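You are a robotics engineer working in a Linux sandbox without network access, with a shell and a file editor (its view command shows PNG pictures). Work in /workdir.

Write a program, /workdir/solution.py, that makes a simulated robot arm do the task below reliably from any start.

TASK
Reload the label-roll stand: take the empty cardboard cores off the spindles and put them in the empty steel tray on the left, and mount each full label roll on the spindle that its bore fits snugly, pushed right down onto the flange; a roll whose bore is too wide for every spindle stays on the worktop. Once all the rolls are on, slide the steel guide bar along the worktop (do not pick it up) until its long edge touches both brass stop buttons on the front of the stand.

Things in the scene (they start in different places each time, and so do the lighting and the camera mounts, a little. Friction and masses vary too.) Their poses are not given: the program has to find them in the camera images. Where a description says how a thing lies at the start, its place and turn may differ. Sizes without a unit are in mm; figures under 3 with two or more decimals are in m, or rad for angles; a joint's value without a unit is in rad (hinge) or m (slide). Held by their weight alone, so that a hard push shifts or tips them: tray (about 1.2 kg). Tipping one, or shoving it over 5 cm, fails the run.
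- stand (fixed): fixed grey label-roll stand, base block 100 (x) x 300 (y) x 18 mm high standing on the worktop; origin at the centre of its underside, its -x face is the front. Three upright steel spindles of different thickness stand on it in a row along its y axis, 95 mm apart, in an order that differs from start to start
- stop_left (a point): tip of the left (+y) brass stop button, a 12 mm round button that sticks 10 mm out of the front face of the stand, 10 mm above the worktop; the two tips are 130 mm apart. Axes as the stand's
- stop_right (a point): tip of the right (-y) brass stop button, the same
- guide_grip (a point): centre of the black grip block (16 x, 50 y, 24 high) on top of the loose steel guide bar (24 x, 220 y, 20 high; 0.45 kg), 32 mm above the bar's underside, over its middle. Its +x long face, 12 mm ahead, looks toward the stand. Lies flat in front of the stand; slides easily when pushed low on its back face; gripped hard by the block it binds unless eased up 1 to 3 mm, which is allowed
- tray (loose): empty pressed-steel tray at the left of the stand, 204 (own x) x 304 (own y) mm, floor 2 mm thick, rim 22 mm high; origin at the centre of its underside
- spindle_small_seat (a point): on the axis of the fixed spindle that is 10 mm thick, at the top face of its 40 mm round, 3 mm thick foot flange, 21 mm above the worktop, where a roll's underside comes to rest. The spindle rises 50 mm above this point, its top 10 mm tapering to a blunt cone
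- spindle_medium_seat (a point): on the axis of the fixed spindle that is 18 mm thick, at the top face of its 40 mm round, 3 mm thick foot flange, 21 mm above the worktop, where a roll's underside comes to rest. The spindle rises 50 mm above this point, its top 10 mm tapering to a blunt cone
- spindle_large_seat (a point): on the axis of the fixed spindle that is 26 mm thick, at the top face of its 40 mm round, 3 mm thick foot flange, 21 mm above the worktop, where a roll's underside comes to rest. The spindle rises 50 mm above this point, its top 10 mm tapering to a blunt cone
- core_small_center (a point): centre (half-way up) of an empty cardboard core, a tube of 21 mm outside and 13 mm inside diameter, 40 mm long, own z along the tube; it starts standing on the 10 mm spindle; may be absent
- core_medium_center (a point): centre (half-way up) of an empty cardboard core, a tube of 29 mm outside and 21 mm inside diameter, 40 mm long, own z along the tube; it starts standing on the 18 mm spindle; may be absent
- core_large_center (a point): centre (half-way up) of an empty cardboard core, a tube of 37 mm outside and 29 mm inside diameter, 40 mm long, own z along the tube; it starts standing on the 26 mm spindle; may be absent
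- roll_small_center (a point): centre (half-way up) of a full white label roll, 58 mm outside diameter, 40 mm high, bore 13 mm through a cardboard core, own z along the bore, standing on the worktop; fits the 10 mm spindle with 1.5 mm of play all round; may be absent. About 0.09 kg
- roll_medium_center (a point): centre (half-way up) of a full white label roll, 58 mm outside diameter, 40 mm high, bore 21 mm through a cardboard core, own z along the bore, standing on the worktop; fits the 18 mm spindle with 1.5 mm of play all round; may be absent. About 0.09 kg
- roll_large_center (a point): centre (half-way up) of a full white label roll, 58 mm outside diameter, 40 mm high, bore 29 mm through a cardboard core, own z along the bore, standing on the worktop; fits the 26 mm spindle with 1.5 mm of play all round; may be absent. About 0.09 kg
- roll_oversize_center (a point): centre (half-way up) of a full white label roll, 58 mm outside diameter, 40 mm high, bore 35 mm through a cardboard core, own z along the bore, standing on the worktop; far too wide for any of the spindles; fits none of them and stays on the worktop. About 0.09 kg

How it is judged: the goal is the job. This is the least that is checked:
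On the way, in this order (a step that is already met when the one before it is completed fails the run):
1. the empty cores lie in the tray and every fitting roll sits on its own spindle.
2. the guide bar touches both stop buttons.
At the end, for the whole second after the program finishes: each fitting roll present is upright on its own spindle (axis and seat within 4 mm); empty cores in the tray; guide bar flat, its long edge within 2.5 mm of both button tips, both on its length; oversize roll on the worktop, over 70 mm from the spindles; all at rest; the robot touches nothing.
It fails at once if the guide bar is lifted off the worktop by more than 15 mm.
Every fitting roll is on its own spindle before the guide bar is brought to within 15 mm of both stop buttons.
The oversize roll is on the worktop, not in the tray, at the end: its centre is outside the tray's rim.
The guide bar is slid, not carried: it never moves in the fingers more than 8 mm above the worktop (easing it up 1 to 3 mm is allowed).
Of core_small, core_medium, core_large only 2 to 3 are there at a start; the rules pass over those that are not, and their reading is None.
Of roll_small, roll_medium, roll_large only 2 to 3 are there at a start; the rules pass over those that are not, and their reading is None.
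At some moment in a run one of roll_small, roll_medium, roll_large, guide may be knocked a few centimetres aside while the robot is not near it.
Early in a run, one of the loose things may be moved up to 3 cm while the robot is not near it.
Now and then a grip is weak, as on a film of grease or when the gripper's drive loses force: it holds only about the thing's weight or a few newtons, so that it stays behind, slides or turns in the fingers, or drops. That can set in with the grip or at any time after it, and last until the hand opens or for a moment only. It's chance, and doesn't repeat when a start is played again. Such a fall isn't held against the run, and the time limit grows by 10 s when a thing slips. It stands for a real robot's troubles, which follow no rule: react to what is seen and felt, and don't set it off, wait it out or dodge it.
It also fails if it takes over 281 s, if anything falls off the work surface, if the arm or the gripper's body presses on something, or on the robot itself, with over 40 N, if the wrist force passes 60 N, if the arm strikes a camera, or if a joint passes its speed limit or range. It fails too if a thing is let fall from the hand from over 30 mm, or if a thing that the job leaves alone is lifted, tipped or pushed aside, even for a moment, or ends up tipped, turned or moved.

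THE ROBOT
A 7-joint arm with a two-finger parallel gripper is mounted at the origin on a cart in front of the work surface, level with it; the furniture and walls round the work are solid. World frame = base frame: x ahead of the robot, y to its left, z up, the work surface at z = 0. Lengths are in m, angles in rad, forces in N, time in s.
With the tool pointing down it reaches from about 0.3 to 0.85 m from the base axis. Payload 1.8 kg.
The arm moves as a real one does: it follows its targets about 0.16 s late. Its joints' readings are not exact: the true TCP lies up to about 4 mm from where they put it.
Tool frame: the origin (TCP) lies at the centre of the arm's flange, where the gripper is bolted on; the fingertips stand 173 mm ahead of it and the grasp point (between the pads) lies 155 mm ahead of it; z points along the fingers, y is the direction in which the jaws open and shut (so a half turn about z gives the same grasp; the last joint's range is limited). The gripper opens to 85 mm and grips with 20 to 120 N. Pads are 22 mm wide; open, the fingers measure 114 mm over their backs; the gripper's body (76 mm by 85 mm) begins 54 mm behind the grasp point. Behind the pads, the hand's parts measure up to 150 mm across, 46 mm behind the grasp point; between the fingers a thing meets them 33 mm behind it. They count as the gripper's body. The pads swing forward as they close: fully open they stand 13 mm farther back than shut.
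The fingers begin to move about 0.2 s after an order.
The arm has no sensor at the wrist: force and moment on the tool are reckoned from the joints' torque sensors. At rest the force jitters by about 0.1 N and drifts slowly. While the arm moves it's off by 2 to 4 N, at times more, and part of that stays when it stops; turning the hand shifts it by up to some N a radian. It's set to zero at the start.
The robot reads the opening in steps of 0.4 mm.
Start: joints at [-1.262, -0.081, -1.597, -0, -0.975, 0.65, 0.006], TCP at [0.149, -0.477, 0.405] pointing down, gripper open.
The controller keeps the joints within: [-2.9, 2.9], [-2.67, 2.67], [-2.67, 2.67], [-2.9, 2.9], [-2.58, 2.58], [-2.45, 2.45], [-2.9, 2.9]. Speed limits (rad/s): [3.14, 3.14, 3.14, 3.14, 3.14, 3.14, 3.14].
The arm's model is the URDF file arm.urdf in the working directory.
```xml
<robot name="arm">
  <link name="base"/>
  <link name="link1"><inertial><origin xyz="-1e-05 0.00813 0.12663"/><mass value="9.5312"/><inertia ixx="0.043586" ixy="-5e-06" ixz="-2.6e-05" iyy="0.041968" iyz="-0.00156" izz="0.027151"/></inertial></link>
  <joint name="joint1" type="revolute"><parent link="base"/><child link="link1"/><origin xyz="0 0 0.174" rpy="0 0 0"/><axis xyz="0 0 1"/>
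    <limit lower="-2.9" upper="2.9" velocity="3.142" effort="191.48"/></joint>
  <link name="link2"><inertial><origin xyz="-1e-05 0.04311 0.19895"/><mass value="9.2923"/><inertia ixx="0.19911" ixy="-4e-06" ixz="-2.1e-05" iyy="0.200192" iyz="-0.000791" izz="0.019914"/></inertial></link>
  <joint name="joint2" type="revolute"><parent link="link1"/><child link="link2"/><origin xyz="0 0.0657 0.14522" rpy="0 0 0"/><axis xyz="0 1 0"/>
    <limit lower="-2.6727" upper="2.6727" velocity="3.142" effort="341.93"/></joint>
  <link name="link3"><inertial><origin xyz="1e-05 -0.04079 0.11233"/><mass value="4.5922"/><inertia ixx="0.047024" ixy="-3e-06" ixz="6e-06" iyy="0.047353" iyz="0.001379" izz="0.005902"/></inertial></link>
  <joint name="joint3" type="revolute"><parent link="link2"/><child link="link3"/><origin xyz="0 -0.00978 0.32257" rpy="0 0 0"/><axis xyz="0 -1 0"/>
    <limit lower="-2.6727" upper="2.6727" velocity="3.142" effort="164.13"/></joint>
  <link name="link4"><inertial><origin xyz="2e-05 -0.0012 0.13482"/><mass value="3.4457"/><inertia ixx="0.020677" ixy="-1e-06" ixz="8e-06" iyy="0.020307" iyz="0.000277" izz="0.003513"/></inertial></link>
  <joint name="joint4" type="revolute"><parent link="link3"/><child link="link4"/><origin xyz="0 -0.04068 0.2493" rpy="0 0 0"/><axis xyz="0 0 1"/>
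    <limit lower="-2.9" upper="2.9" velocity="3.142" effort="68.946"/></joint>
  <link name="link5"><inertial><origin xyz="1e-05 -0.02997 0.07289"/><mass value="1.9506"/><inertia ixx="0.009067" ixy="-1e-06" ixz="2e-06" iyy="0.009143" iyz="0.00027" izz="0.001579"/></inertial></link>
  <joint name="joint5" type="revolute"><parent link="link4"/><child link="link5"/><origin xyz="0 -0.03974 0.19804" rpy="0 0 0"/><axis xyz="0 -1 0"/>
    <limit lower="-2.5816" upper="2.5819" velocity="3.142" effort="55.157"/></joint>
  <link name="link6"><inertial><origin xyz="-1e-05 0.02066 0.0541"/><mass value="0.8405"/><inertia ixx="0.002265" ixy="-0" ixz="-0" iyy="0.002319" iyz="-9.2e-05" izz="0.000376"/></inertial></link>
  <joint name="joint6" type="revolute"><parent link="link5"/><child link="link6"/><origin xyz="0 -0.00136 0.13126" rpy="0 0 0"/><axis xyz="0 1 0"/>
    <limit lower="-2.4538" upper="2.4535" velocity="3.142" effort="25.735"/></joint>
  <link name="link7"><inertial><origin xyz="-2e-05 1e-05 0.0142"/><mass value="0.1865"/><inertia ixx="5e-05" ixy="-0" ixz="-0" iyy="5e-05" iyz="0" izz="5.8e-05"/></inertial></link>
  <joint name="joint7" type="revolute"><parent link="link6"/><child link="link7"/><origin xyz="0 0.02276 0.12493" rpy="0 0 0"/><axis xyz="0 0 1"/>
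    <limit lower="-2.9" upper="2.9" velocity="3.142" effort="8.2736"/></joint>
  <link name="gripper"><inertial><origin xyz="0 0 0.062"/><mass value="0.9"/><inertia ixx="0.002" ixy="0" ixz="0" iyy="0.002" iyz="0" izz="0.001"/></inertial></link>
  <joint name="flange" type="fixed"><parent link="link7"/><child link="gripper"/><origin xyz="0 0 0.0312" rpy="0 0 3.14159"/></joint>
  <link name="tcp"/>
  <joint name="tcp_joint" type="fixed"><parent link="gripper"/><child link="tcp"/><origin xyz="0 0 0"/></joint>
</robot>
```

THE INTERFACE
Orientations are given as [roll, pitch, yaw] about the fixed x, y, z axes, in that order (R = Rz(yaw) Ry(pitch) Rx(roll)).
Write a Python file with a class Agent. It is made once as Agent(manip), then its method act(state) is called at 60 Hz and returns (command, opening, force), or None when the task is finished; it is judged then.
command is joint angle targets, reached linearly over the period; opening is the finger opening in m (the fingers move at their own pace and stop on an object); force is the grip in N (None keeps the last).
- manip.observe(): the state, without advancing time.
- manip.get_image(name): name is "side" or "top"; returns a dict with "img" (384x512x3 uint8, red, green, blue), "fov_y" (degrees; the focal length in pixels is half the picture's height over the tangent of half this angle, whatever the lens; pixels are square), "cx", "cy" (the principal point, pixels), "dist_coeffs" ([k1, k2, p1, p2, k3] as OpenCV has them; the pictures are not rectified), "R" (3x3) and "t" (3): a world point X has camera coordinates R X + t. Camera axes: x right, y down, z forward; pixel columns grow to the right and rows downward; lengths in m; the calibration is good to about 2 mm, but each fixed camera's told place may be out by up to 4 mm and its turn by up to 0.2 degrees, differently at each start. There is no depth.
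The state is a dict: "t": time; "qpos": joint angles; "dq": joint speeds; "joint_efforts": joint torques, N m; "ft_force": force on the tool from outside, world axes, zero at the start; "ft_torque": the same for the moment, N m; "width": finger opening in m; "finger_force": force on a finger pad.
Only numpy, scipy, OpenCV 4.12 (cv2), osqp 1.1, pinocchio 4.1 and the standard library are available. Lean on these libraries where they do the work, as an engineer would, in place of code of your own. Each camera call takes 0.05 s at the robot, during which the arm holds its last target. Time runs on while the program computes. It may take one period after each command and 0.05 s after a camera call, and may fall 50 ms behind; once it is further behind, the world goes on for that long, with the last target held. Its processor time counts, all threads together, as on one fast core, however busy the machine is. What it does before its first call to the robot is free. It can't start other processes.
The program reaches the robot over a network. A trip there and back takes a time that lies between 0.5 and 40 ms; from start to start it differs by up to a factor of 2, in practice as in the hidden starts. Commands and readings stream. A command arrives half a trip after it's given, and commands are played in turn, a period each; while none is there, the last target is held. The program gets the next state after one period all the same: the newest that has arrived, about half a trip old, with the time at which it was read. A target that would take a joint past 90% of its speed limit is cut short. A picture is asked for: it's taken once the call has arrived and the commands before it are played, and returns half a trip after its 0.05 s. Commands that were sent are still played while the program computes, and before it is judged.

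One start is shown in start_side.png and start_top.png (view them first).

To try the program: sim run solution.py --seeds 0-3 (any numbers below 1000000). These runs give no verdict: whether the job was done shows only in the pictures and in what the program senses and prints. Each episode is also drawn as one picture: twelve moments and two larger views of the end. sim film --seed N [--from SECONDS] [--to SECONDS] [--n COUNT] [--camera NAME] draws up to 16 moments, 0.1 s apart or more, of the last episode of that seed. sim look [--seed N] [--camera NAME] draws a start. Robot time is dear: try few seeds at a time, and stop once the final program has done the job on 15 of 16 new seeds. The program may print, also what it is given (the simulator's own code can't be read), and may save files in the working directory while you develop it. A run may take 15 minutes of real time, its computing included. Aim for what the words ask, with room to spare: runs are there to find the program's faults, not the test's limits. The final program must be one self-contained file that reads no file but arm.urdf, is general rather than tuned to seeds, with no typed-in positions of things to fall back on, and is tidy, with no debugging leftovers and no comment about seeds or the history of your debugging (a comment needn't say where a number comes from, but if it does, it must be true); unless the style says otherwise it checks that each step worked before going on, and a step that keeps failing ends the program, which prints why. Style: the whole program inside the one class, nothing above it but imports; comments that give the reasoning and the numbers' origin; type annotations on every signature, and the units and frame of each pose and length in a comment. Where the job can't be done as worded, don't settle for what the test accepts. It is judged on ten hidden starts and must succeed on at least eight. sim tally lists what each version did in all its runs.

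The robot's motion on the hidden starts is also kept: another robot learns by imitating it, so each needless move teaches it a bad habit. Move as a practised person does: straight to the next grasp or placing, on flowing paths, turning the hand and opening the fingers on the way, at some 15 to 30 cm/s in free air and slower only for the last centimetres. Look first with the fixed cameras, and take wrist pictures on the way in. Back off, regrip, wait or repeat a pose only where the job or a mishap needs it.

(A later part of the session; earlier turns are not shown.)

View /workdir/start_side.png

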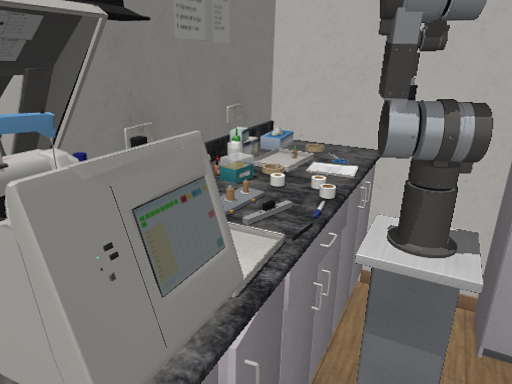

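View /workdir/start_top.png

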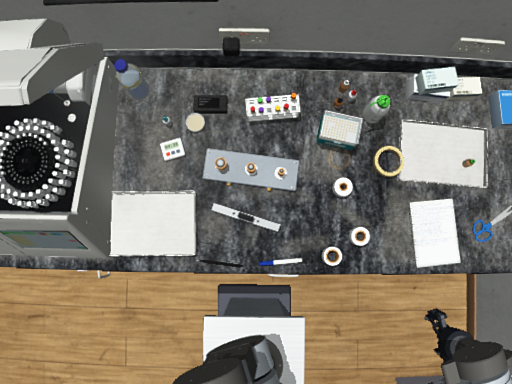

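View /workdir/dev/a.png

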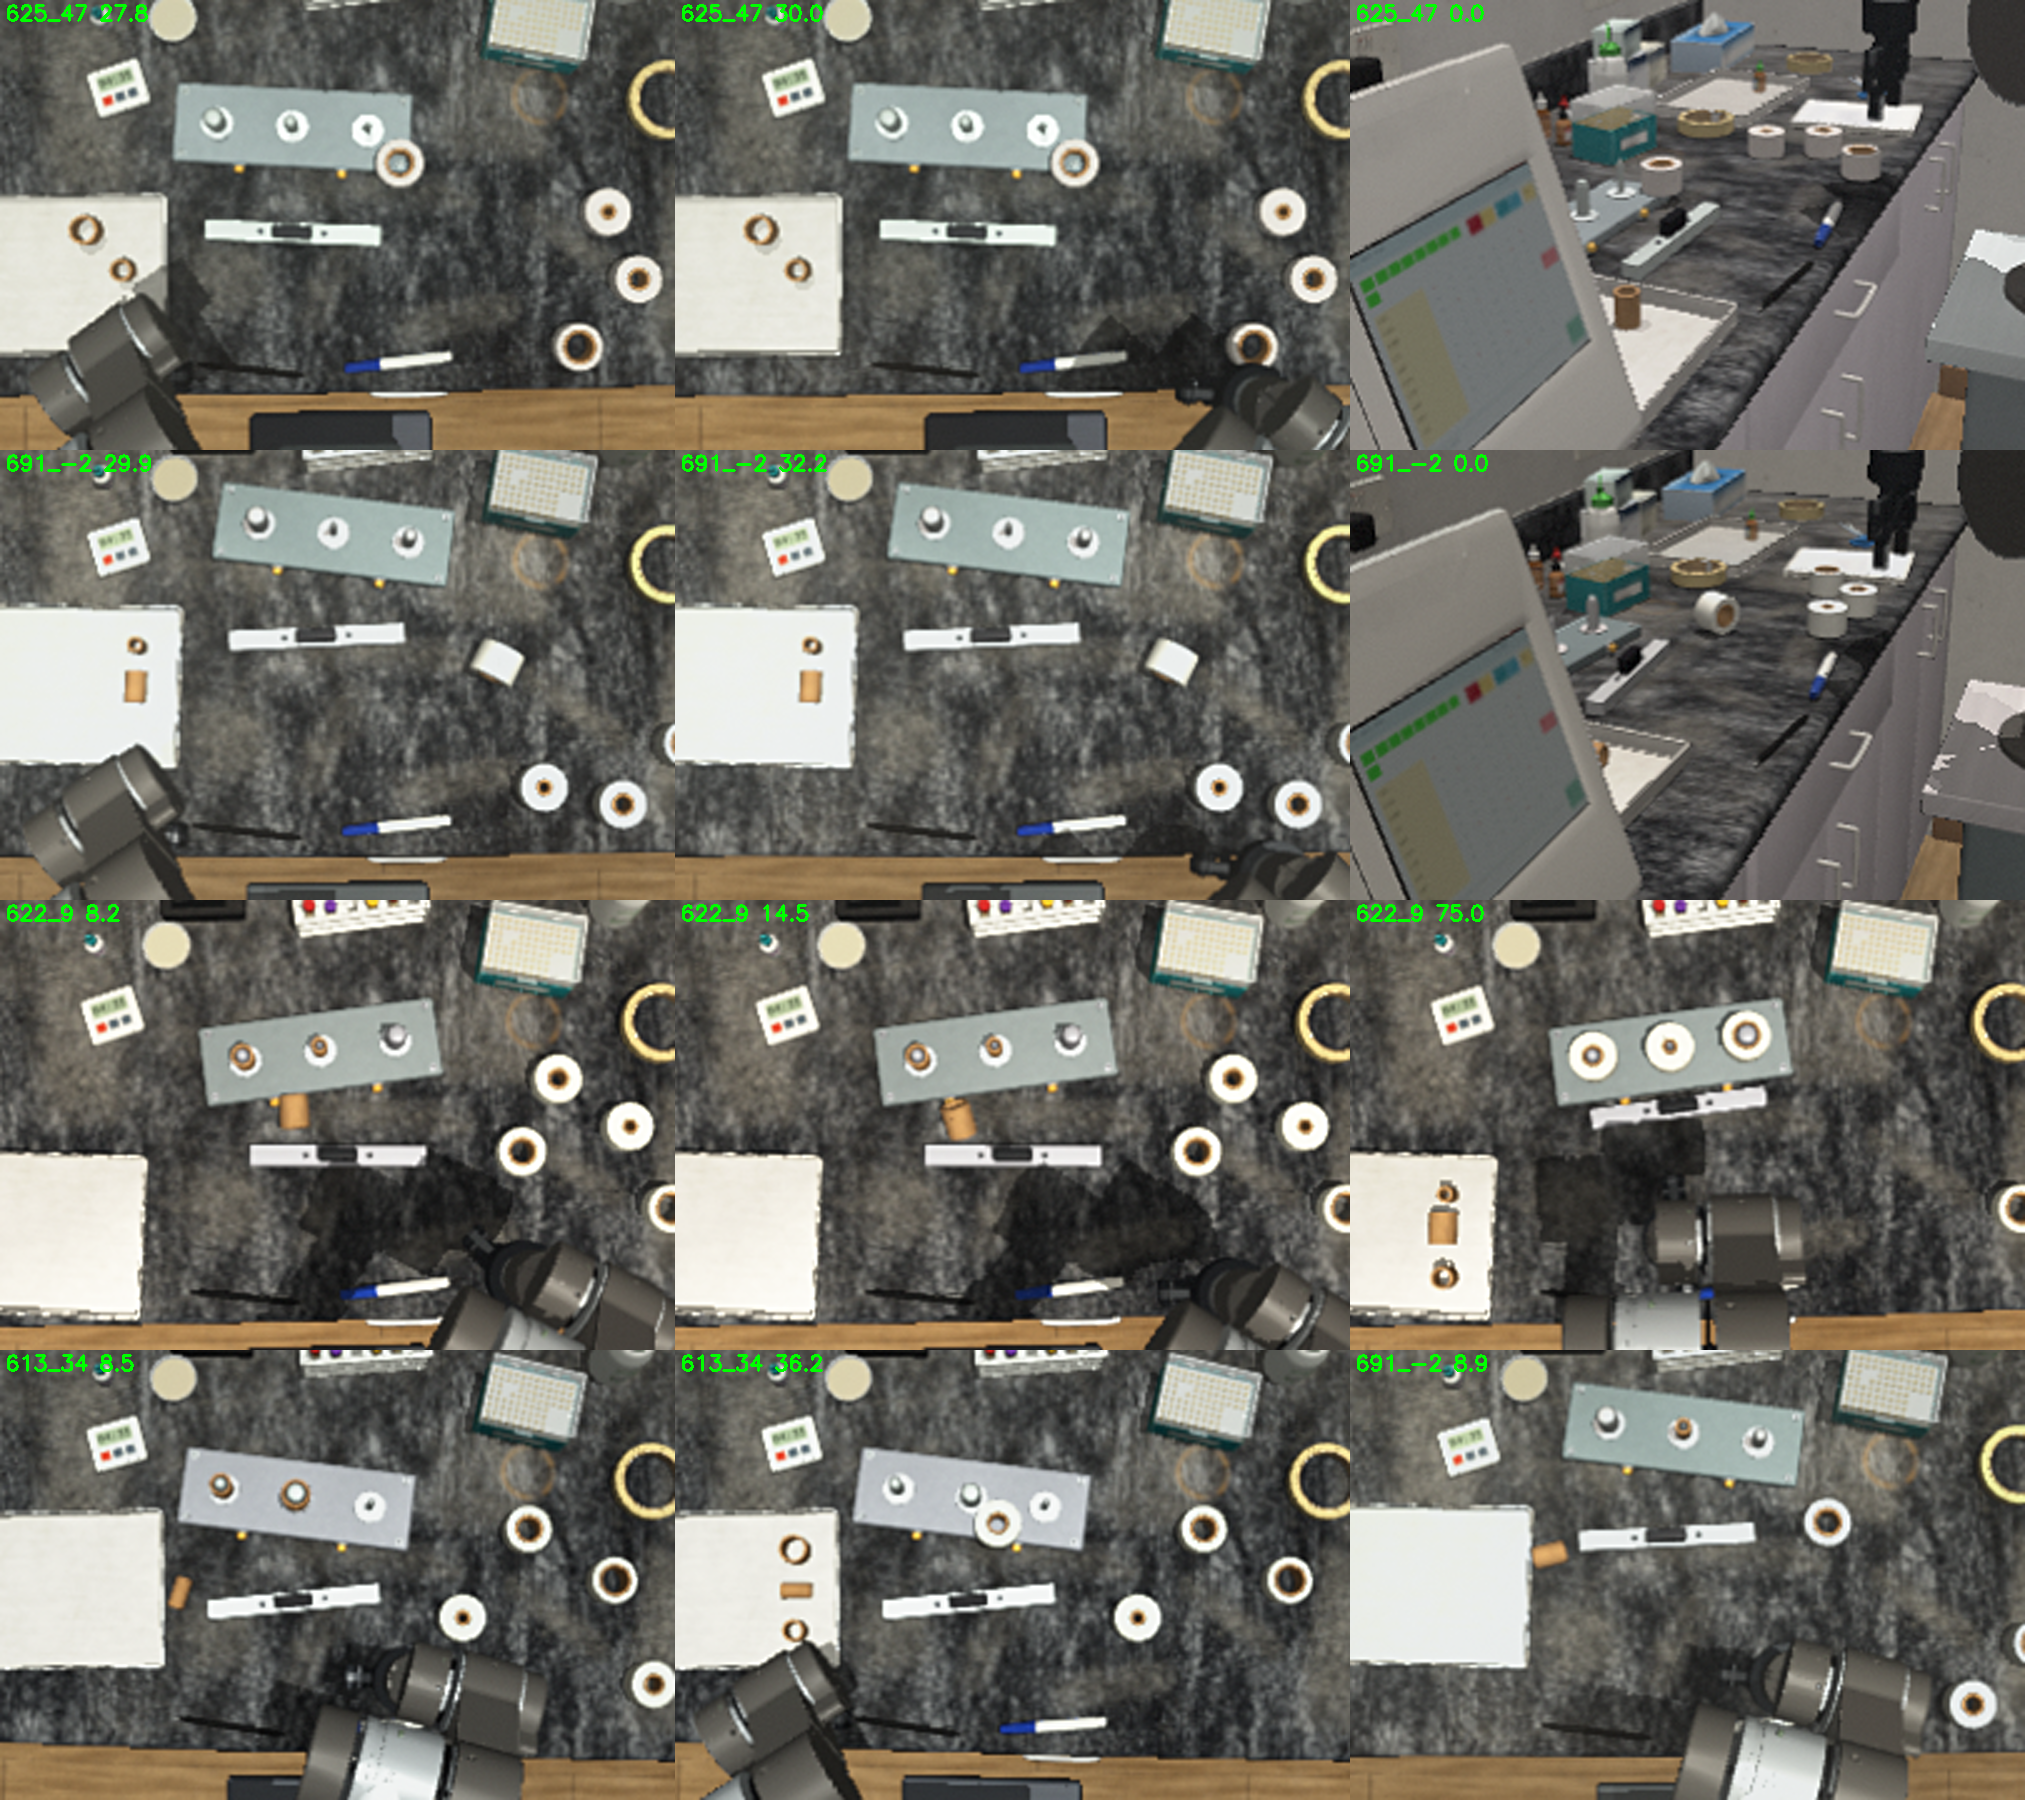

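```bash
cd /workdir/dev; cat > v.py <<'E'
import sys,os,glob; sys.path.insert(0,'/workdir'); os.chdir('/workdir')
from u import *; import pinocchio as pin
src=open('solution.py').read().replace("        return pose if best >","        self.bq=(best,agreeing,pose)\n        return pose if best >").replace("rpyToMatrix(np.pi, 0.0,","rpyToMatrix(np.pi, self.tl,")
exec(src); Agent.tl=0
np.set_printoptions(precision=3,suppress=True,linewidth=200)
class M:
    def get_image(s,n): return s.v
for f in sorted(glob.glob('dev/log/*.pkl')):
    L,V=pickle.load(open(f,'rb')); m=M(); m.v=V[0][1]; a=Agent(m); a._survey(); b0=a._bar.copy(); out=[]
    for t,v in V[1:-2]:
        m.v=v; a._view=a._picture(); a._find_bar(); s,q,p=a.bq
        if q<.85 or s<.65 or t==V[-3][0]: out.append('%.0f:(%.2f %.2f d%.0f)'%(t,s,q,np.linalg.norm(p[:2]-b0[:2])*1e3))
    print(f[8:-4],*out)
for xy in ([.38,0],[.42,-.1],[.55,-.3],[.40,-.4],[.6,-.25]):
  for sg in(-1,1):
    a._q=np.array([0,0,-2,0,-.5,.65,0]); yaw=np.arctan2(xy[1],xy[0])+sg*np.pi/2; a.tl=0
    for i in range(20): a._q=a._solve(np.r_[xy,.03,yaw*min(i/10,1)])
    Q=[]
    for tl in np.r_[np.linspace(0,.785,50),np.linspace(.785,-.785,100)]:
        a.tl=tl; a._q=a._solve(np.r_[xy,.03,yaw]); Q.append(a._q)
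    Q=np.array(Q); print(xy,sg,Q.min(0),Q.max(0),np.abs(np.diff(Q,axis=0)).max()/.0159)
E
OPENBLAS_NUM_THREADS=1 python3 v.py
```

```text
600_23 3:(0.25 0.76 d66) 10:(0.54 0.78 d0) 17:(0.30 0.38 d149) 30:(0.54 0.78 d0) 38:(0.23 0.70 d67) 46:(0.83 0.92 d65)
609_-51 3:(0.23 0.79 d0) 32:(0.44 0.67 d1) 40:(0.77 0.94 d74)
613_34 3:(0.22 0.34 d132) 17:(0.38 0.67 d1) 23:(0.68 0.84 d7) 39:(0.26 0.37 d136) 51:(0.37 0.26 d131) 58:(0.28 0.29 d137) 65:(1.06 0.96 d62)
622_9 3:(0.24 0.38 d73) 25:(0.40 0.47 d135) 51:(0.58 0.91 d34) 60:(0.37 0.64 d43) 67:(0.20 0.37 d73) 75:(0.95 0.80 d62) 76:(0.85 0.94 d62)
625_47 4:(0.26 0.33 d167) 10:(0.26 0.37 d167) 30:(1.13 1.00 d0)
631_-22 3:(0.61 0.79 d0) 10:(0.24 0.66 d63) 23:(0.24 0.68 d63) 32:(0.59 0.80 d0) 40:(0.34 0.87 d0) 47:(0.78 0.94 d71)
636_-35 3:(0.41 0.64 d75) 10:(0.47 0.74 d0) 16:(0.77 0.77 d24) 29:(0.59 0.77 d54) 37:(0.26 0.34 d92) 44:(1.25 0.94 d71)
637_-35 33:(0.43 0.61 d0) 42:(0.36 0.72 d58) 52:(0.50 0.80 d28) 59:(0.90 0.94 d78)
640_-12 3:(0.24 0.73 d41) 10:(0.32 0.79 d0) 16:(0.27 0.33 d169) 30:(0.27 0.22 d169) 38:(0.36 0.69 d0) 46:(0.78 0.92 d84)
648_24 3:(0.29 0.69 d43) 6:(0.29 0.71 d43) 13:(0.38 0.47 d130) 19:(0.31 0.67 d25) 22:(0.53 0.92 d72) 26:(0.57 0.96 d72) 31:(0.30 0.57 d28) 35:(0.54 0.97 d72) 39:(0.30 0.78 d111) 47:(0.96 0.92 d72)
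649_-26 3:(0.23 0.36 d190) 10:(0.41 0.68 d0) 16:(0.32 0.88 d14) 29:(0.38 0.72 d0) 37:(0.22 0.42 d168) 45:(0.79 0.91 d70)
653_-15 3:(0.21 0.37 d160) 10:(0.26 0.31 d199) 17:(0.43 0.83 d52) 30:(0.43 0.79 d52) 38:(0.27 0.56 d4) 45:(0.28 0.38 d214) 54:(0.79 0.88 d80)
655_19 3:(0.39 0.76 d43) 10:(0.67 0.77 d0) 16:(0.24 0.38 d135) 29:(0.67 0.70 d0) 36:(0.39 0.71 d43) 44:(0.87 0.90 d83)
680_-1 3:(0.21 0.49 d111) 10:(0.72 0.84 d3) 22:(0.72 0.83 d2) 30:(0.28 0.36 d47) 39:(0.23 0.29 d20) 46:(0.76 0.91 d73)
691_-2 3:(0.19 0.26 d240) 18:(0.51 0.78 d0) 32:(0.94 0.93 d0)
[0.38, 0] -1 [-0.652 -0.349 -2.327 -0.602 -0.855  0.65   0.703] [ 0.648  0.176 -2.019  0.598 -0.514  0.65   2.461] 1.4444284892099328
[0.38, 0] 1 [-0.652 -0.349 -2.327 -0.602 -0.855  0.65  -2.439] [ 0.648  0.176 -2.019  0.598 -0.514  0.65  -0.68 ] 1.44444642248079
[0.42, -0.1] -1 [-0.825 -0.161 -2.176 -0.635 -0.842  0.65   0.755] [ 0.352  0.291 -1.885  0.629 -0.477  0.65   2.411] 1.360301421811178
[0.42, -0.1] 1 [-0.825 -0.161 -2.176 -0.635 -0.842  0.65  -2.387] [ 0.352  0.291 -1.885  0.629 -0.477  0.65  -0.731] 1.3605798561969282
[0.55, -0.3] -1 [-0.937  0.423 -1.533 -0.699 -0.893  0.65   0.963] [-0.068  0.746 -1.262  0.695 -0.536  0.65   2.206] 1.0865435362792646
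[0.55, -0.3] 1 [-0.937  0.423 -1.533 -0.699 -0.893  0.65  -2.179] [-0.068  0.746 -1.262  0.695 -0.536  0.65  -0.935] 1.0869777895413868
[0.4, -0.4] -1 [-1.261  0.249 -1.752 -0.686 -0.861  0.65   0.893] [-0.316  0.595 -1.483  0.681 -0.491  0.65   2.276] 1.1363242445997113
[0.4, -0.4] 1 [-1.261  0.249 -1.752 -0.686 -0.861  0.65  -2.249] [-0.316  0.595 -1.483  0.681 -0.491  0.65  -0.866] 1.136979089052644
[0.6, -0.25] -1 [-0.82   0.491 -1.442 -0.703 -0.91   0.65   0.992] [ 0.024  0.809 -1.166  0.7   -0.559  0.65   2.177] 1.0767302036284387
[0.6, -0.25] 1 [-0.82   0.491 -1.442 -0.703 -0.91   0.65  -2.149] [ 0.024  0.809 -1.166  0.7   -0.559  0.65  -0.965] 1.0771296203233753
```

```bash
cd /workdir/dev; python3 sh.py 648_24:22:35:47 622_9:51 653_-15:17 636_-35:16
```

View /workdir/dev/a.png

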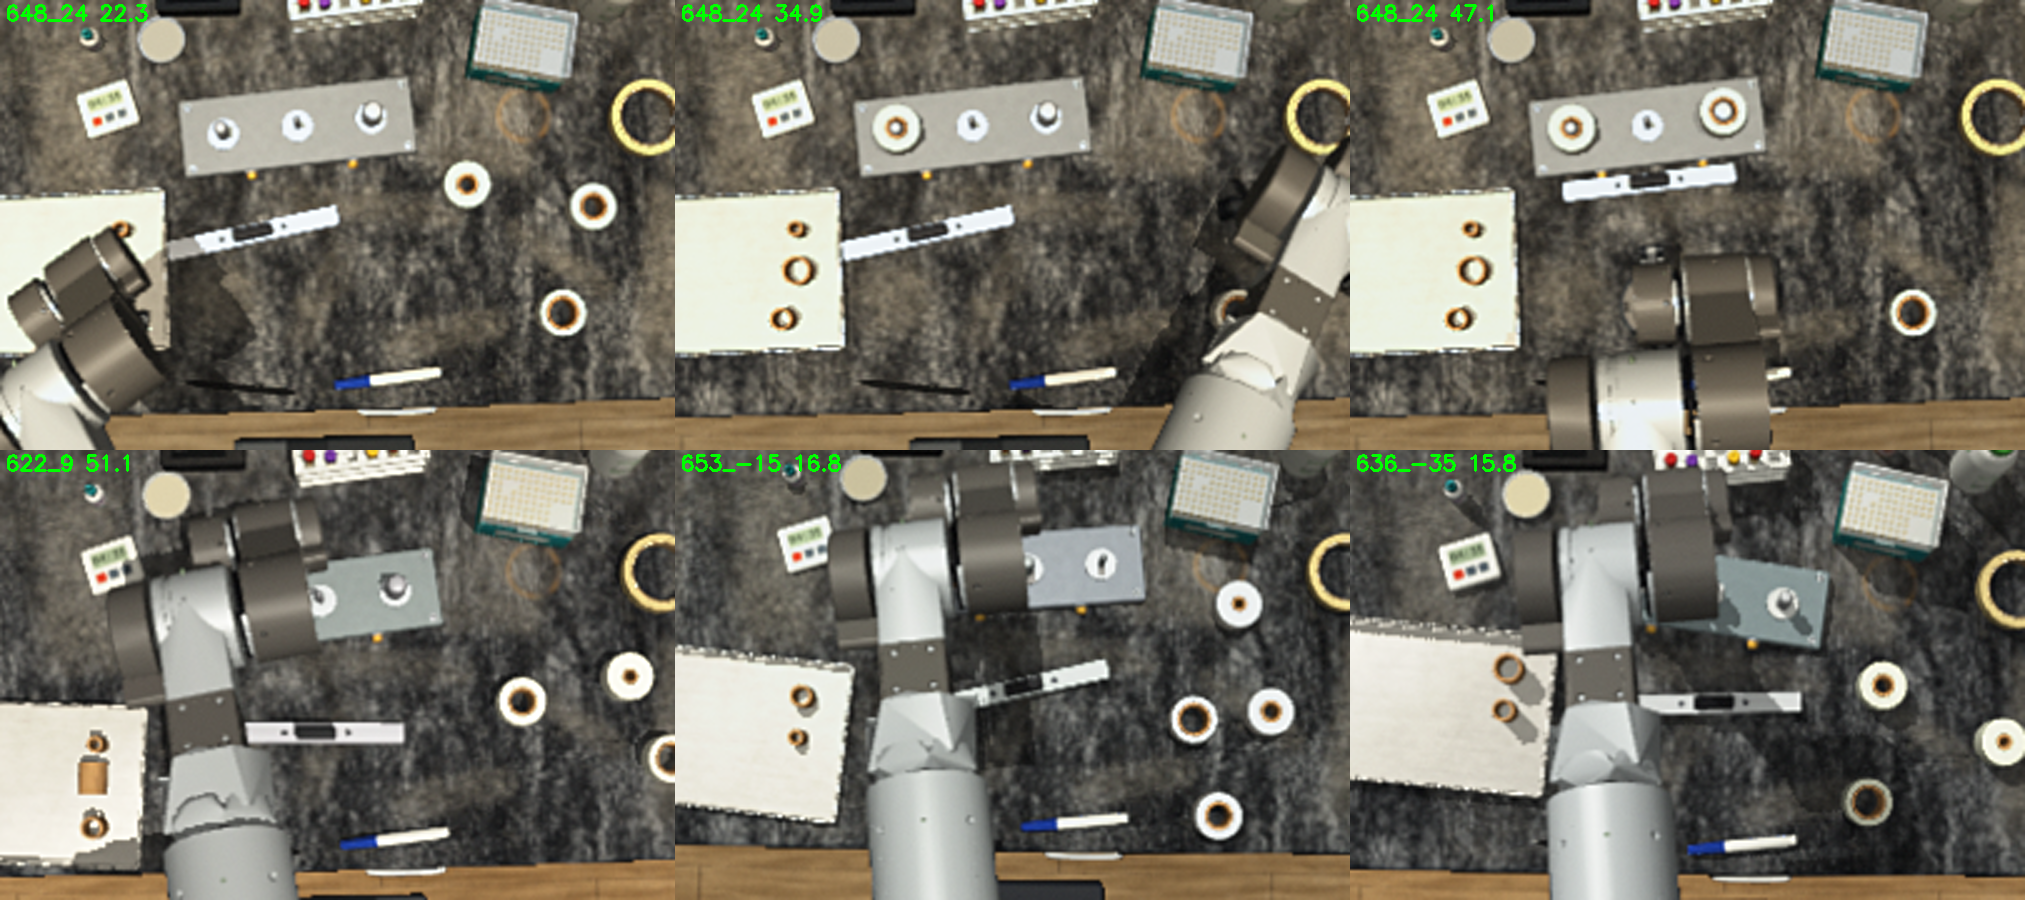

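```bash
cd /workdir/dev; python3 - <<'E'
from ed import *
# ---- state
rep('''        self._opening, self._grip = 0.085, 20.0
        self._held: Optional[float] = None  # finger opening on the thing in the hand
''','''        self._tilt = 0.0  # of the hand about the jaws' direction; only for righting a roll
        self._opening, self._grip = 0.085, 20.0
        self._held: Optional[float] = None  # finger opening on the thing in the hand
        self._lost_at = np.zeros(4)  # hand pose at which a thing last slipped out
''')
rep("rpyToMatrix(np.pi, 0.0, pose[3])","rpyToMatrix(np.pi, self._tilt, pose[3])")
# ---- cores
cut("            if stray is None:\n                gripped","                self._report(f\"the {size} core slipped",'''            if stray is None:
                centre = yield from self._grip_core(size, crosswise)
            else:
                centre = yield from self._grip_stray_core(*stray)
            if centre is not None:
                start = self._pose.copy()
                hold = start[2] - (self.SEAT if stray is None else self._support(stray[0]))
                if (yield from self._carry_to_tray(centre, hold)):
                    return
''')
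cut("    def _grip_core(","        outer = self.BORE",'''    def _grip_core(self, size: str, crosswise: bool) -> Generator[None, None, Optional[np.ndarray]]:
        """Grips a core on its spindle and learns the frame shift along the jaws.

        The first core is taken crosswise, which is about how the hand starts out, so that
        the shift is felt in both directions. Returns the xy (arm frame) at which the core
        lifts off freely, or None if it was not gripped.
        """
''')
rep("outer + 0.028)):\n            return False","outer + 0.028)):\n            return None")
rep("outer + 0.008)):\n            return False","outer + 0.008)):\n            return None")
cut("        self._centre = target[:2] + jaw","    def _tray_spot",'''        self._note("core", size, "pull", pull, "drawn", drawn * 1e3, "w", (self._held - outer) * 1e3, self._shift * 1e3)
        return target[:2] + jaw * (axis - target[:2] @ jaw)

    def _grip_stray_core(self, xy: np.ndarray,
                         along: float) -> Generator[None, None, Optional[np.ndarray]]:
        """Grips a dropped core at xy (seen frame) whose long side points along yaw `along`.

        With the fingertips 6 mm above its support, the same grasp fits it lying or standing.
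        Returns the grasp's xy (arm frame), or None if it was not gripped.
        """
        opening, floor = self.HEIGHT + 0.020, self._support(xy)
        yaw = self._free_yaw(xy, opening, [along, along - np.copysign(np.pi / 2, along)])
        target = np.r_[xy + self._shift, floor + self.FINGERTIP + 0.006, yaw]
        if not (yield from self._reach(target, opening, hazard=floor + self.BAR[2])):
            return None
        yield from self._order_grip(20.0)
        return target[:2] if (yield from self._await_grip(0.016, self.HEIGHT + 0.010)) else None

    def _carry_to_tray(self, centre: np.ndarray, hold: float) -> Generator[None, None, bool]:
        """Lifts the held core at `centre` (xy, arm frame) and sets it down in the tray.

        The grasp point is `hold` above its underside. False if it slipped out on the way.
        """
        low = self.TRAY_FLOOR + hold
        for _ in range(self.TRIES):
            spot = self._tray_spot()
            xy, yaw = self._to_world(self._tray, spot) + self._shift, self._tray[2]
            z, turn = self._pose[2:]
            # The first millimetres centre the core on its spindle. The lift ends a little
            # above CARRY, since the path's rounding begins 20 mm before the corner.
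            outcome = yield from self._move([
                ([*centre, z + 0.005, turn], 0.04),
                ([*centre, self.CARRY + 0.006, turn], 0.11),
                ([*xy, self.CARRY - 0.010, yaw], self.FAST),
                ([*xy, low + 0.009, yaw], self.BRISK),
                ([*xy, low + 0.001, yaw], self.SLOW),
            ], feel_over=xy)
            if outcome == "lost":
                return False
            self._spots.append(spot)
            # A core that has slid in the fingers lands early, but not by the rim's height.
            if self._pose[2] < low + self.TRAY[2]:
                yield from self._release(look=True)
                return True
            self._report("something is in the way in the tray")
            centre = xy
        raise RuntimeError("there is no free place in the tray")

''')
# ---- rolls
rep("            if (yield from self._seek_roll(size)):\n                return\n","            if (yield from self._seek_roll(size)):\n                return\n")
rep('''        home = self._pose.copy()
        del self._rolls[size]
''','''        home, hold = self._pose.copy(), self.HOLD
        del self._rolls[size]
'''.replace("home, hold = self._pose.copy(), self.HOLD","home = self._pose.copy()"))
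rep('''                return False
            short =''','''                return False
            if outcome == "weak":
                self._report(f"the grip on the {size} roll has gone weak")
                yield from self._set_down([], home)
                return False
            short =''')
cut("        # It must sit badly in the fingers","    def _insert(",'''        # It must sit badly in the fingers: put it down, to be gripped afresh.
        spot = self._free_spot(home[:2]) + self._shift
        yield from self._set_down([([*self._pose[:2], self.CARRY + 0.010, yaw], 0.08),
                                   ([*spot, self.CARRY, yaw], self.FAST)],
                                  np.r_[spot, self.HOLD, yaw])
        return False

    def _set_down(self, approach: list, target: np.ndarray) -> Generator[None, None, bool]:
        """Follows `approach`, lowers the held roll to the hand pose `target` and lets go.

        It may hang up to 25 mm lower than it was gripped, so that much is felt out slowly.
        False if it slipped out first.
        """
        above = target + [0, 0, 0.025, 0]
        if approach or self._pose[2] > above[2]:
            approach = approach + [(above, self.BRISK)]
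        outcome = yield from self._move(approach + [(target, self.SLOW)], feel_over=target[:2])
        if outcome != "lost":
            yield from self._release(room=0.011)
        return outcome != "lost"

''')
rep('''        Returns "touch" (something stopped it), "lost" or "done" (nothing was felt).
''','''        Returns "touch" (something stopped it), "done" (nothing was felt), "lost", or "weak"
        (the grip failed while the roll could still be put straight back).
''')
rep('''        give, free_force = np.zeros(2), None
        for pose in self._path(route):
            if self._is_lost():
                yield from self._after_loss()
                return "lost"
''','''        start, give, free_force = self._pose.copy(), np.zeros(2), None
        for pose in self._path(route):
            if self._is_lost():
                yield from self._after_loss()
                return "lost"
            lifting = start[2] < top - 0.040 and self._is_over(start[:2])
            if lifting and self._state["finger_force"] < 0.3 * self._grip:
                yield from self._brake()
                return "weak"
''')
rep('''        lifting = start[2] < top - 0.040 and''','''        lifting = np.linalg.norm(start[:2] - xy) > 0.030 and''')
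cut("    def _seek_roll(","    # ------------------------------------------------------------------ guide bar",'''    def _seek_roll(self, size: str) -> Generator[None, None, bool]:
        """Finds a roll after a mishap and has it stand. True if it is on its spindle after all."""
        self._rolls.pop(size, None)
        over, swings = self._pose[:2].copy(), [0.7, -0.7]
        for _ in range(self.TRIES):
            yield from self._step_aside(over, swings.pop(0))
            if self._is_mounted(size):
                return True
            seen = self._find_rolls()
            if size in seen:
                self._rolls[size] = seen[size]
                return False
            fallen = yield from self._watch(self._find_fallen_roll)
            if fallen is not None:
                self._report(f"the {size} roll has fallen over")
                yield from self._right_roll(*fallen)
                over, swings = self._pose[:2].copy(), [0.7, -0.7]
            elif not swings:
                raise RuntimeError(f"the {size} roll is nowhere to be seen")
        raise RuntimeError(f"the {size} roll could not be stood up")

    def _right_roll(self, xy: np.ndarray, across: float, lying: bool) -> Iterator[None]:
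        """Takes a fallen roll at xy (seen frame) to a free place and stands it on an end.

        `across` is the yaw of its visible diameter. One that is not `lying` on its side only
        leans on something, and falls flat once it is set down.
        """
        radius, floor, opening = self.ROLL / 2, self._support(xy), 0.080
        yaw = across - np.copysign(np.pi / 2, across)
        hold = radius + 0.005
        target = np.r_[xy + self._shift, floor + hold, yaw]
        if not (yield from self._reach(target, opening, hazard=floor + self.HEIGHT)):
            return
        yield from self._order_grip(25.0)
        if not (yield from self._await_grip(self.HEIGHT - 0.004, opening - 0.006)):
            return
        # With the jaws pointing at the base the hand tilts sideways, which the arm can reach.
        spot = self._free_spot(xy) + self._shift
        radial = np.arctan2(spot[1], spot[0]) + np.pi / 2
        radial -= np.pi * (radial - yaw > np.pi / 2)
        placed = yield from self._set_down(
            [([*target[:2], self.CARRY, yaw], self.BRISK), ([*spot, self.CARRY, radial], self.FAST)],
            np.r_[spot, hold - (0.002 if lying else 0.012), radial])
        if not (placed and lying):
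            return
        # A quarter turn, split evenly about the vertical so that the hand clears the worktop.
        yield from self._tilt_to(np.pi / 4, spot, radius)
        yield from self._order_grip(40.0)
        if (yield from self._await_grip(self.ROLL - 0.005, self.ROLL + 0.003)):
            yield from self._tilt_to(np.pi / 4, spot, 0.045)  # its corners swing 35 mm out
            yield from self._tilt_to(-np.pi / 4, spot, 0.045)
            yield from self._set_down([], self._pose - [0, 0, 0.045 - self.HEIGHT / 2, 0])
        yield from self._tilt_to(0.0, spot, 0.070)

    def _free_spot(self, near: np.ndarray) -> np.ndarray:
        """The xy closest to `near` (both seen frame) with 100 mm of bare worktop all round, or
        else the roomiest, in the part of the worktop where the arm can tilt its hand."""
        spots = self._grid(np.array([0.48, -0.17]), (0.09, 0.21), 0.015).reshape(-1, 2)
        obstacles = np.vstack([self._obstacles(), self._outline(self._stand, self.STAND)])
        room = np.minimum(cKDTree(obstacles).query(spots)[0], 0.100)
        return spots[np.argmax(room - 0.01 * np.linalg.norm(spots - near, axis=1))]

''')
rep("import pinocchio as pin\n","import pinocchio as pin\nfrom scipy.spatial import cKDTree\n")
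rep("from typing import Any, ","from typing import Any, Callable, ")
cut("            # A dropped core may still be rolling","            if stray is not None and not",'''            stray = yield from self._watch(self._find_stray_core)
''')
# ---- bar
cut("        gap = np.clip((goal","        resting_z,",'''        gap = np.clip((goal - [x, y]) @ ahead, 0.0, 0.008)
        near = np.r_[goal - gap * ahead - self._shift, self._stand[2]]
        route = [([x, y, z + 0.002, turn], 0.01)]  # eased up, or it binds
        route += [([*(via[:2] + self._shift), z + 0.002, turn + via[2] - self._bar[2]], 0.09)
                  for via in self._bar_way(near)]
        route.append(([*(goal + 0.015 * ahead), z + 0.002, yaw], self.CREEP))
''')
rep('''ahead > self.TOUCH:
                break
''','''ahead > self.TOUCH:
                break
            if np.linalg.norm((self._force(3) - resting_force)[:2]) > 3 * self.TOUCH:
                break  # caught on something short of the stops
''')
rep("z + 0.001, yaw]\n        for pose in np.linspace","z + 0.001, self._pose[3]]\n        for pose in np.linspace")
rep('''    # ------------------------------------------------------------------ hand
''','''    def _bar_way(self, end: np.ndarray) -> list[np.ndarray]:
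        """Poses of the bar (seen frame) that take it to the pose `end`: directly, unless it
        would come within 10 mm of the oversize roll and sliding it lengthwise first helps."""
        if not self._rolls:
            return [end]
        rolls = np.array([roll[:2] for roll in self._rolls.values()])
        ways = [[end]] + [[np.r_[self._to_world(self._bar, np.array([0.0, length])), self._bar[2]], end]
                          for length in (0.025, 0.050, 0.075)]
        room = []
        for way in ways:
            poses = np.vstack([np.linspace(a, b, 12)[1:] for a, b in zip([self._bar] + way, way)])
            own = np.array([self._to_own(pose, rolls) for pose in poses])
            distance = self._box_distance(own, np.array(self.BAR[:2]) / 2).min()
            room.append(min(distance - self.ROLL / 2, 0.010))
        return ways[int(np.argmax(room))]

    # ------------------------------------------------------------------ hand
''')
# ---- hand
cut("    def _after_loss(","    # ------------------------------------------------------------------ arm",'''    def _after_loss(self) -> Iterator[None]:
        """Stops the arm and opens the empty hand."""
        opening, self._held = min(self._held + 0.020, 0.085), None
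        self._lost_at = self._measured()
        yield from self._brake()
        yield from self._open_to(opening, opening - 0.010)

    def _obstacles(self) -> np.ndarray:
        """Points xy (seen frame) of all that is known to stand up, but for the stand's base."""
        circle = self._circle(24)
        return np.vstack([self._clutter, self._outline(self._bar, self.BAR),
                          self._outline(self._tray, self.TRAY),
                          *(spindle + 0.020 * circle for spindle in self._spindles.values()),
                          *(roll[:2] + self.ROLL / 2 * circle for roll in self._rolls.values())])

    def _free_yaw(self, xy: np.ndarray, opening: float, yaws: Sequence[float]) -> float:
        """The first of `yaws` that leaves the fingers 15 mm of room round a thing at xy (seen
        frame), or else the roomiest. A roll at xy is not its own obstacle."""
        around = self._obstacles() - xy
        around = around[~np.isclose(np.linalg.norm(around, axis=1), self.ROLL / 2)]
        if not self._support(xy):
            around = np.vstack([around, self._outline(self._stand, self.STAND) - xy])
        # The fingers are 22 mm wide; with their knuckles, they reach 25 mm beyond the pads.
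        hand = np.array([0.011, opening / 2 + 0.025])
        room = [min(self._box_distance(around @ self._rotation(yaw), hand).min(), 0.015)
                for yaw in yaws]
        return float(yaws[int(np.argmax(room))])

''')
rep('''    def _step_aside(''','''    def _brake(self) -> Iterator[None]:
        """Ends an interrupted move smoothly, but without going any lower."""
        stride = self._stride.copy()
        stride[2] = max(stride[2], 0.0)
        for share in np.linspace(1, 0, 12):
            self._pose = self._pose + share * stride
            yield

    def _tilt_to(self, tilt: float, xy: np.ndarray, z: float) -> Iterator[None]:
        """Tilts the hand while bringing it round a roll centred at xy, z (arm frame).

        The grasp point ends 6 mm short of the centre, which keeps the roll's corner clear of
        the parts between the fingers.
        """
        fingers = pin.rpy.rpyToMatrix(np.pi, tilt, self._pose[3])[:, 2]
        start = np.r_[self._pose, self._tilt]
        end = np.r_[np.r_[xy, z] - 0.006 * fingers, self._pose[3], tilt]
        # At most 1 rad/s at the hand, which asks up to 1.5 rad/s of the joints.
        seconds = 0.5 + 1.5 * abs(tilt - self._tilt)
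        for u in np.linspace(0, 1, round(seconds * self.RATE)):
            now = start + (end - start) * u * u * (3 - 2 * u)
            self._pose, self._tilt = now[:4], now[4]
            yield

    def _step_aside(''')
# ---- sight
rep('''    def _find_bar(self)''','''    def _watch(self, find: Callable[[], Optional[tuple]]) -> Generator[None, None, Optional[tuple]]:
        """What `find` makes of a dropped thing (its xy first) once it has stopped rolling."""
        found = find()
        for _ in range(15):
            if found is None:
                break
            yield from self._wait(0.2)
            self._look()
            before, found = found, find()
            if found is not None and np.linalg.norm(found[0] - before[0]) < 0.002:
                break
        return found

    def _find_bar(self)''')
rep('''(0.16, 0.16), 24,
                              left_end=False)''',"(0.16, 0.16), 24)")
rep('''                  reach: tuple[float, float], degrees: int,
                  left_end: bool = True) -> Optional[np.ndarray]:
        """The pose (seen frame) of a box of `size` that is brighter than the worktop.
''','''                  reach: tuple[float, float], degrees: int) -> Optional[np.ndarray]:
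        """The pose (seen frame) of the STAND, BAR or TRAY, each brighter than the worktop.
''')
rep("then fits the edges of its top. Without `left_end`, its +y end may be hidden.","then fits the edges of its top.")
rep("        ends = (-1, 1) if left_end else (-1,)\n","")
rep('''            along, across = cv2.blur(image, (hy - 1, 1)), cv2.blur(image, (1, 2 * hx - 1))
''','''            along = cv2.blur(image, (hy - 1, 1))
''')
rep('''            steps += [at(across, 0, end * (hy - 2)) - at(across, 0, end * (hy + 2)) for end in ends]
''','''            if size == self.BAR:
                # Its ends may touch bright things, so go by the ends of its 50 mm black block.
                middle = cv2.blur(image, (5, 3))
                steps += [at(middle, 0, end * 9) - at(middle, 0, end * 3) for end in (-1, 1)]
            else:
                across = cv2.blur(image, (1, 2 * hx - 1))
                steps.append(at(across, 0, 2 - hy) - at(across, 0, -2 - hy))
''')
rep('''        a, b = size[0] / 2, size[1] / 2
''','''        a, b = size[0] / 2, size[1] / 2
        ends = (-1,) if size == self.TRAY else (-1, 1)  # the tray's left end may be hidden
''')
rep('''        # A tray's thin rim gives ragged edges, and its far end is not looked at.
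        return pose if best > 0.35 and agreeing > (0.85 if left_end else 0.4) else None''','''        # The tray's thin rim gives ragged edges.
        return pose if best > 0.4 and agreeing > (0.4 if size == self.TRAY else 0.7) else None''')
rep('''        score = np.minimum(white.min(0) - cv2.blur(blue, (3, 3)), (white - ring(0.035)).mean(0) + 0.2)
''','''        cardboard = np.min([ring((bore + self.WALL) / 2).mean(0) for bore in self.BORE.values()], 0)
        score = np.minimum(white.min(0) - cardboard, (white - ring(0.035)).mean(0) + 0.3)
''')
cut("    def _core_radius(","    def _find_clutter",'''    def _core_radius(self, xy: np.ndarray) -> Optional[float]:
        """The mean radius of the core on the spindle at xy (seen frame), if there is one."""
        offsets = self._grid(np.zeros(2), (0.024, 0.024), 0.001)
        radius = np.linalg.norm(offsets, axis=-1)
        brown = self._brownness(self._sample(self._view, xy + offsets, self.SEAT + self.HEIGHT))
        weight = np.maximum(brown - 0.15, 0) * (radius < 0.024)
        if weight.sum() < 5:
            return None
        # Its visible side draws the centroid off by up to 8 mm; a core beside it, by more.
        centroid = np.tensordot(weight, offsets) / weight.sum()
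        return float(np.average(radius, weights=weight)) if np.linalg.norm(centroid) < 0.012 else None

    def _find_stray_core(self) -> Optional[tuple[np.ndarray, float]]:
        """Cardboard that was not there at first and belongs to nothing known.

        Returns its xy and the yaw of its long side, seen frame.
        """
        grid = self._grid(np.array([0.58, 0.05]), (0.30, 0.50), 0.002)
        now, first = (self._brownness(self._sample(view, grid, 0.018))
                      for view in (self._view, self._first))
        mask = (now > 0.2) & (cv2.dilate(first, np.ones((3, 3))) < 0.2)
        known = [roll[:2] for roll in self._rolls.values()]
        known += [self._to_world(self._tray, spot) for spot in self._spots]
        for centre, short, _, yaw in self._blobs(grid, mask):
            if short > 0.012 and all(np.linalg.norm(centre - xy) > 0.022 for xy in known):
                return centre, yaw
        return None

    def _find_fallen_roll(self) -> Optional[tuple[np.ndarray, float, bool]]:
        """A roll-sized white patch that belongs to nothing known.

        Returns its xy, the yaw of its long side (seen frame) and whether it lies on its side.
        """
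        grid = self._grid(np.array([0.54, -0.15]), (0.24, 0.42), 0.002)
        rgb = self._sample(self._view, grid, self.HEIGHT)
        grey, first = rgb.mean(-1), self._sample(self._first, grid, self.HEIGHT).mean(-1)
        mask = (grey > 0.6 * np.percentile(first, 99)) & (grey > first + 25)
        for xy in self._roll_starts:  # white from the start
            mask |= ((grey > 0.6 * np.percentile(first, 99))
                     & (np.linalg.norm(grid - xy, axis=-1) < self.ROLL / 2 + 0.004))
        mask &= ~self._inside(self._bar, self.BAR, grid, margin=0.004)
        taken = [roll[:2] for roll in self._rolls.values()]
        taken += [xy for size, xy in self._spindles.items() if self._is_mounted(size)]
        for xy in taken:
            mask &= np.linalg.norm(grid - xy, axis=-1) > self.ROLL / 2 + 0.004
        for centre, short, long, yaw in self._blobs(grid, mask):
            if short > 0.030 and 0.044 < long < 0.075:
                # Unless it lies on its side, the bore shows near the middle.
                middle = np.linalg.norm(grid - centre, axis=-1) < 0.016
                return centre, yaw, bool(np.mean(self._brownness(rgb[middle]) > 0.2) < 0.1)
        return None

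    @staticmethod
    def _blobs(grid: np.ndarray, mask: np.ndarray) -> list[tuple[np.ndarray, float, float, float]]:
        """The patches of `mask` over the points `grid`, largest first, as rectangles: centre xy,
        short side, long side, and its yaw (within a quarter turn of 0), in the grid's frame."""
        patches = cv2.morphologyEx(mask.astype(np.uint8), cv2.MORPH_OPEN, np.ones((2, 2)))
        patches = cv2.morphologyEx(patches, cv2.MORPH_CLOSE, np.ones((3, 3)))
        contours, _ = cv2.findContours(patches, cv2.RETR_EXTERNAL, cv2.CHAIN_APPROX_NONE)
        blobs = []
        for contour in sorted(contours, key=cv2.contourArea, reverse=True):
            outline = grid[contour[:, 0, 1], contour[:, 0, 0]].astype(np.float32)
            centre, sides, angle = cv2.minAreaRect(outline)
            yaw = np.radians((angle + 90 * (sides[1] > sides[0]) + 90) % 180 - 90)
            blobs.append((np.array(centre), min(sides), max(sides), float(yaw)))
        return blobs

''')
rep("cv2.MORPH_OPEN, np.ones((2, 2)))\n        patches = cv2.morphologyEx(patches, cv2.MORPH_CLOSE, np.ones((3, 3)))","cv2.MORPH_CLOSE, np.ones((3, 3)))\n        patches = cv2.morphologyEx(patches, cv2.MORPH_OPEN, np.ones((3, 3)))")
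rep('''        mask = (grey > 0.6 * np.percentile(first, 99)) & (grey > first + 25)
        for xy in self._roll_starts:  # white from the start
            mask |= ((grey > 0.6 * np.percentile(first, 99))
                     & (np.linalg.norm(grid - xy, axis=-1) < self.ROLL / 2 + 0.004))
''','''        # White, and either newly so or where a roll stood in the first picture.
        mask = grey > first + 25
        for xy in self._roll_starts:
            mask |= np.linalg.norm(grid - xy, axis=-1) < self.ROLL / 2 + 0.004
        mask &= grey > 0.65 * np.percentile(first, 99)
''')
rep('''        self._clutter = self._find_clutter()
''','''        self._roll_starts = [roll[:2] for roll in self._rolls.values()]
        self._clutter = self._find_clutter()
''')
rep('''        self._clutter = np.zeros((0, 2))''','''        self._roll_starts: list[np.ndarray] = []  # xy in the first picture, seen frame
        self._clutter = np.zeros((0, 2))''')
rep('''    def _outline(''','''    @staticmethod
    def _box_distance(xy: np.ndarray, half: np.ndarray) -> np.ndarray:
        """How far points xy, in a rectangle's own frame, lie outside it (negative: inside)."""
        outside = np.abs(xy) - half
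        return np.linalg.norm(np.maximum(outside, 0), axis=-1) + np.minimum(outside.max(-1), 0)

    def _outline(''')
save()
E
cat > v.py <<'E'
import sys,os,glob; sys.path.insert(0,'/workdir'); os.chdir('/workdir')
from u import *; import pinocchio as pin, time
src=open('solution.py').read().replace("        return pose if best >","        self.bq=(best,agreeing,pose)\n        return pose if best >")
exec(src)
np.set_printoptions(precision=3,suppress=True,linewidth=200)
class M:
    def get_image(s,n): return s.v
for f in sorted(glob.glob('dev/log/*.pkl')):
    L,V=pickle.load(open(f,'rb')); m=M(); m.v=V[0][1]; a=Agent(m); a._survey(); b0=a._bar.copy(); out=[]; r0=dict(a._rolls); T=[]
    for t,v in V[:-2]:
        m.v=v; a._view=a._picture(); t0=time.process_time(); ok=a._find_bar() is not None; s,q,p=a.bq
        if ok: out.append('%.0f:(%.2f %.2f d%.0f)'%(t,s,q,np.linalg.norm(p[:2]-b0[:2])*1e3) if s<.7 or q<.85 or t==V[-3][0] else 'd%.0f'%(np.linalg.norm(p[:2]-b0[:2])*1e3))
        else: out.append('-')
        R=a._find_rolls(); T.append(time.process_time()-t0)
        for k,r in R.items():
            if k not in r0 or np.linalg.norm(r-r0[k])>.0008: out.append(f'[{t:.0f} {k} {r*1e3-r0.get(k,0)*1e3}]'); r0[k]=r
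        if ok and a._find_tray() is not None and np.linalg.norm(a.bq[2]-a._tray)>.02: out.append('TRAY%s'%(a.bq[2]-a._tray))
    print(f[8:-4],'%.3f'%max(T),*out)
    if '691_-2' in f:
        a._rolls.pop('large'); print('fallen',a._find_fallen_roll(),a._free_spot(np.array([.55,-.25])))
E
OPENBLAS_NUM_THREADS=1 python3 v.py
```

```text
600_23 0.052 d0 - d0 - d0 17:(0.82 0.82 d1) d0 d0 - d0 - 46:(0.83 0.92 d65)
609_-51 0.047 d0 - d0 d0 d0 d0 d0 d0 - 40:(0.77 0.94 d74)
613_34 0.054 d0 - d0 d0 d0 - [17 medium [76.769 10.304  0.   ]] d0 23:(1.08 0.84 d6) d0 d0 d0 [36 medium [114.05  414.212  18.   ]] - 43:(1.08 0.84 d6) d0 - d0 - 65:(1.05 0.96 d62)
622_9 0.055 d0 - d0 d0 d0 d0 d0 - d0 d0 d0 d1 d0 [44 medium [  3.55  111.499   0.   ]] d0 51:(0.89 0.84 d42) d44 - d44 - 75:(0.91 0.80 d62) 76:(0.80 0.94 d62)
625_47 0.043 d0 - d0 - d0 d2 d0 d0 d0 [28 large [ 35.235 108.889  18.   ]] 30:(1.11 1.00 d0)
631_-22 0.042 d0 - d0 - d0 d0 - d0 - d0 d0 47:(0.76 0.94 d71)
636_-35 0.033 d0 - d0 - d0 16:(1.03 0.77 d1) d0 d0 29:(0.99 0.83 d51) d51 - 44:(1.27 0.93 d71)
637_-35 0.035 d0 d0 d0 d0 - 42:(0.42 0.82 d0) 52:(0.81 0.81 d4) 59:(0.93 0.94 d78)
640_-12 0.037 d0 - d0 - d0 16:(0.77 0.76 d3) d0 d0 [25 small [16.262 69.345  0.   ]] 30:(0.78 0.83 d0) d0 - 46:(0.78 0.92 d84)
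648_24 0.042 d0 - - d0 - d67 - d72 d72 - d72 39:(1.05 0.83 d76) 47:(0.92 0.92 d72)
649_-26 0.051 d0 - d0 [7 small [-8.642 16.067  0.   ]] - d0 d6 d0 d0 - d0 - 45:(0.79 0.91 d70)
653_-15 0.037 d0 - d0 - d0 d1 d0 d0 d1 d0 - d70 45:(0.47 0.76 d70) 54:(0.81 0.88 d80)
655_19 0.047 d0 3:(0.62 0.82 d0) d0 - d0 - d0 d0 - d0 36:(0.56 0.74 d1) 44:(0.85 0.90 d83)
680_-1 0.038 d0 - d0 10:(0.87 0.84 d3) d0 d0 22:(0.84 0.83 d2) d0 - d0 - 46:(0.76 0.91 d73)
691_-2 0.035 d0 - d0 d0 d0 - d0 d0 d0 32:(0.92 0.93 d0)
fallen (array([ 0.527, -0.204]), 1.1071480370743987, True) [ 0.555 -0.245]
```

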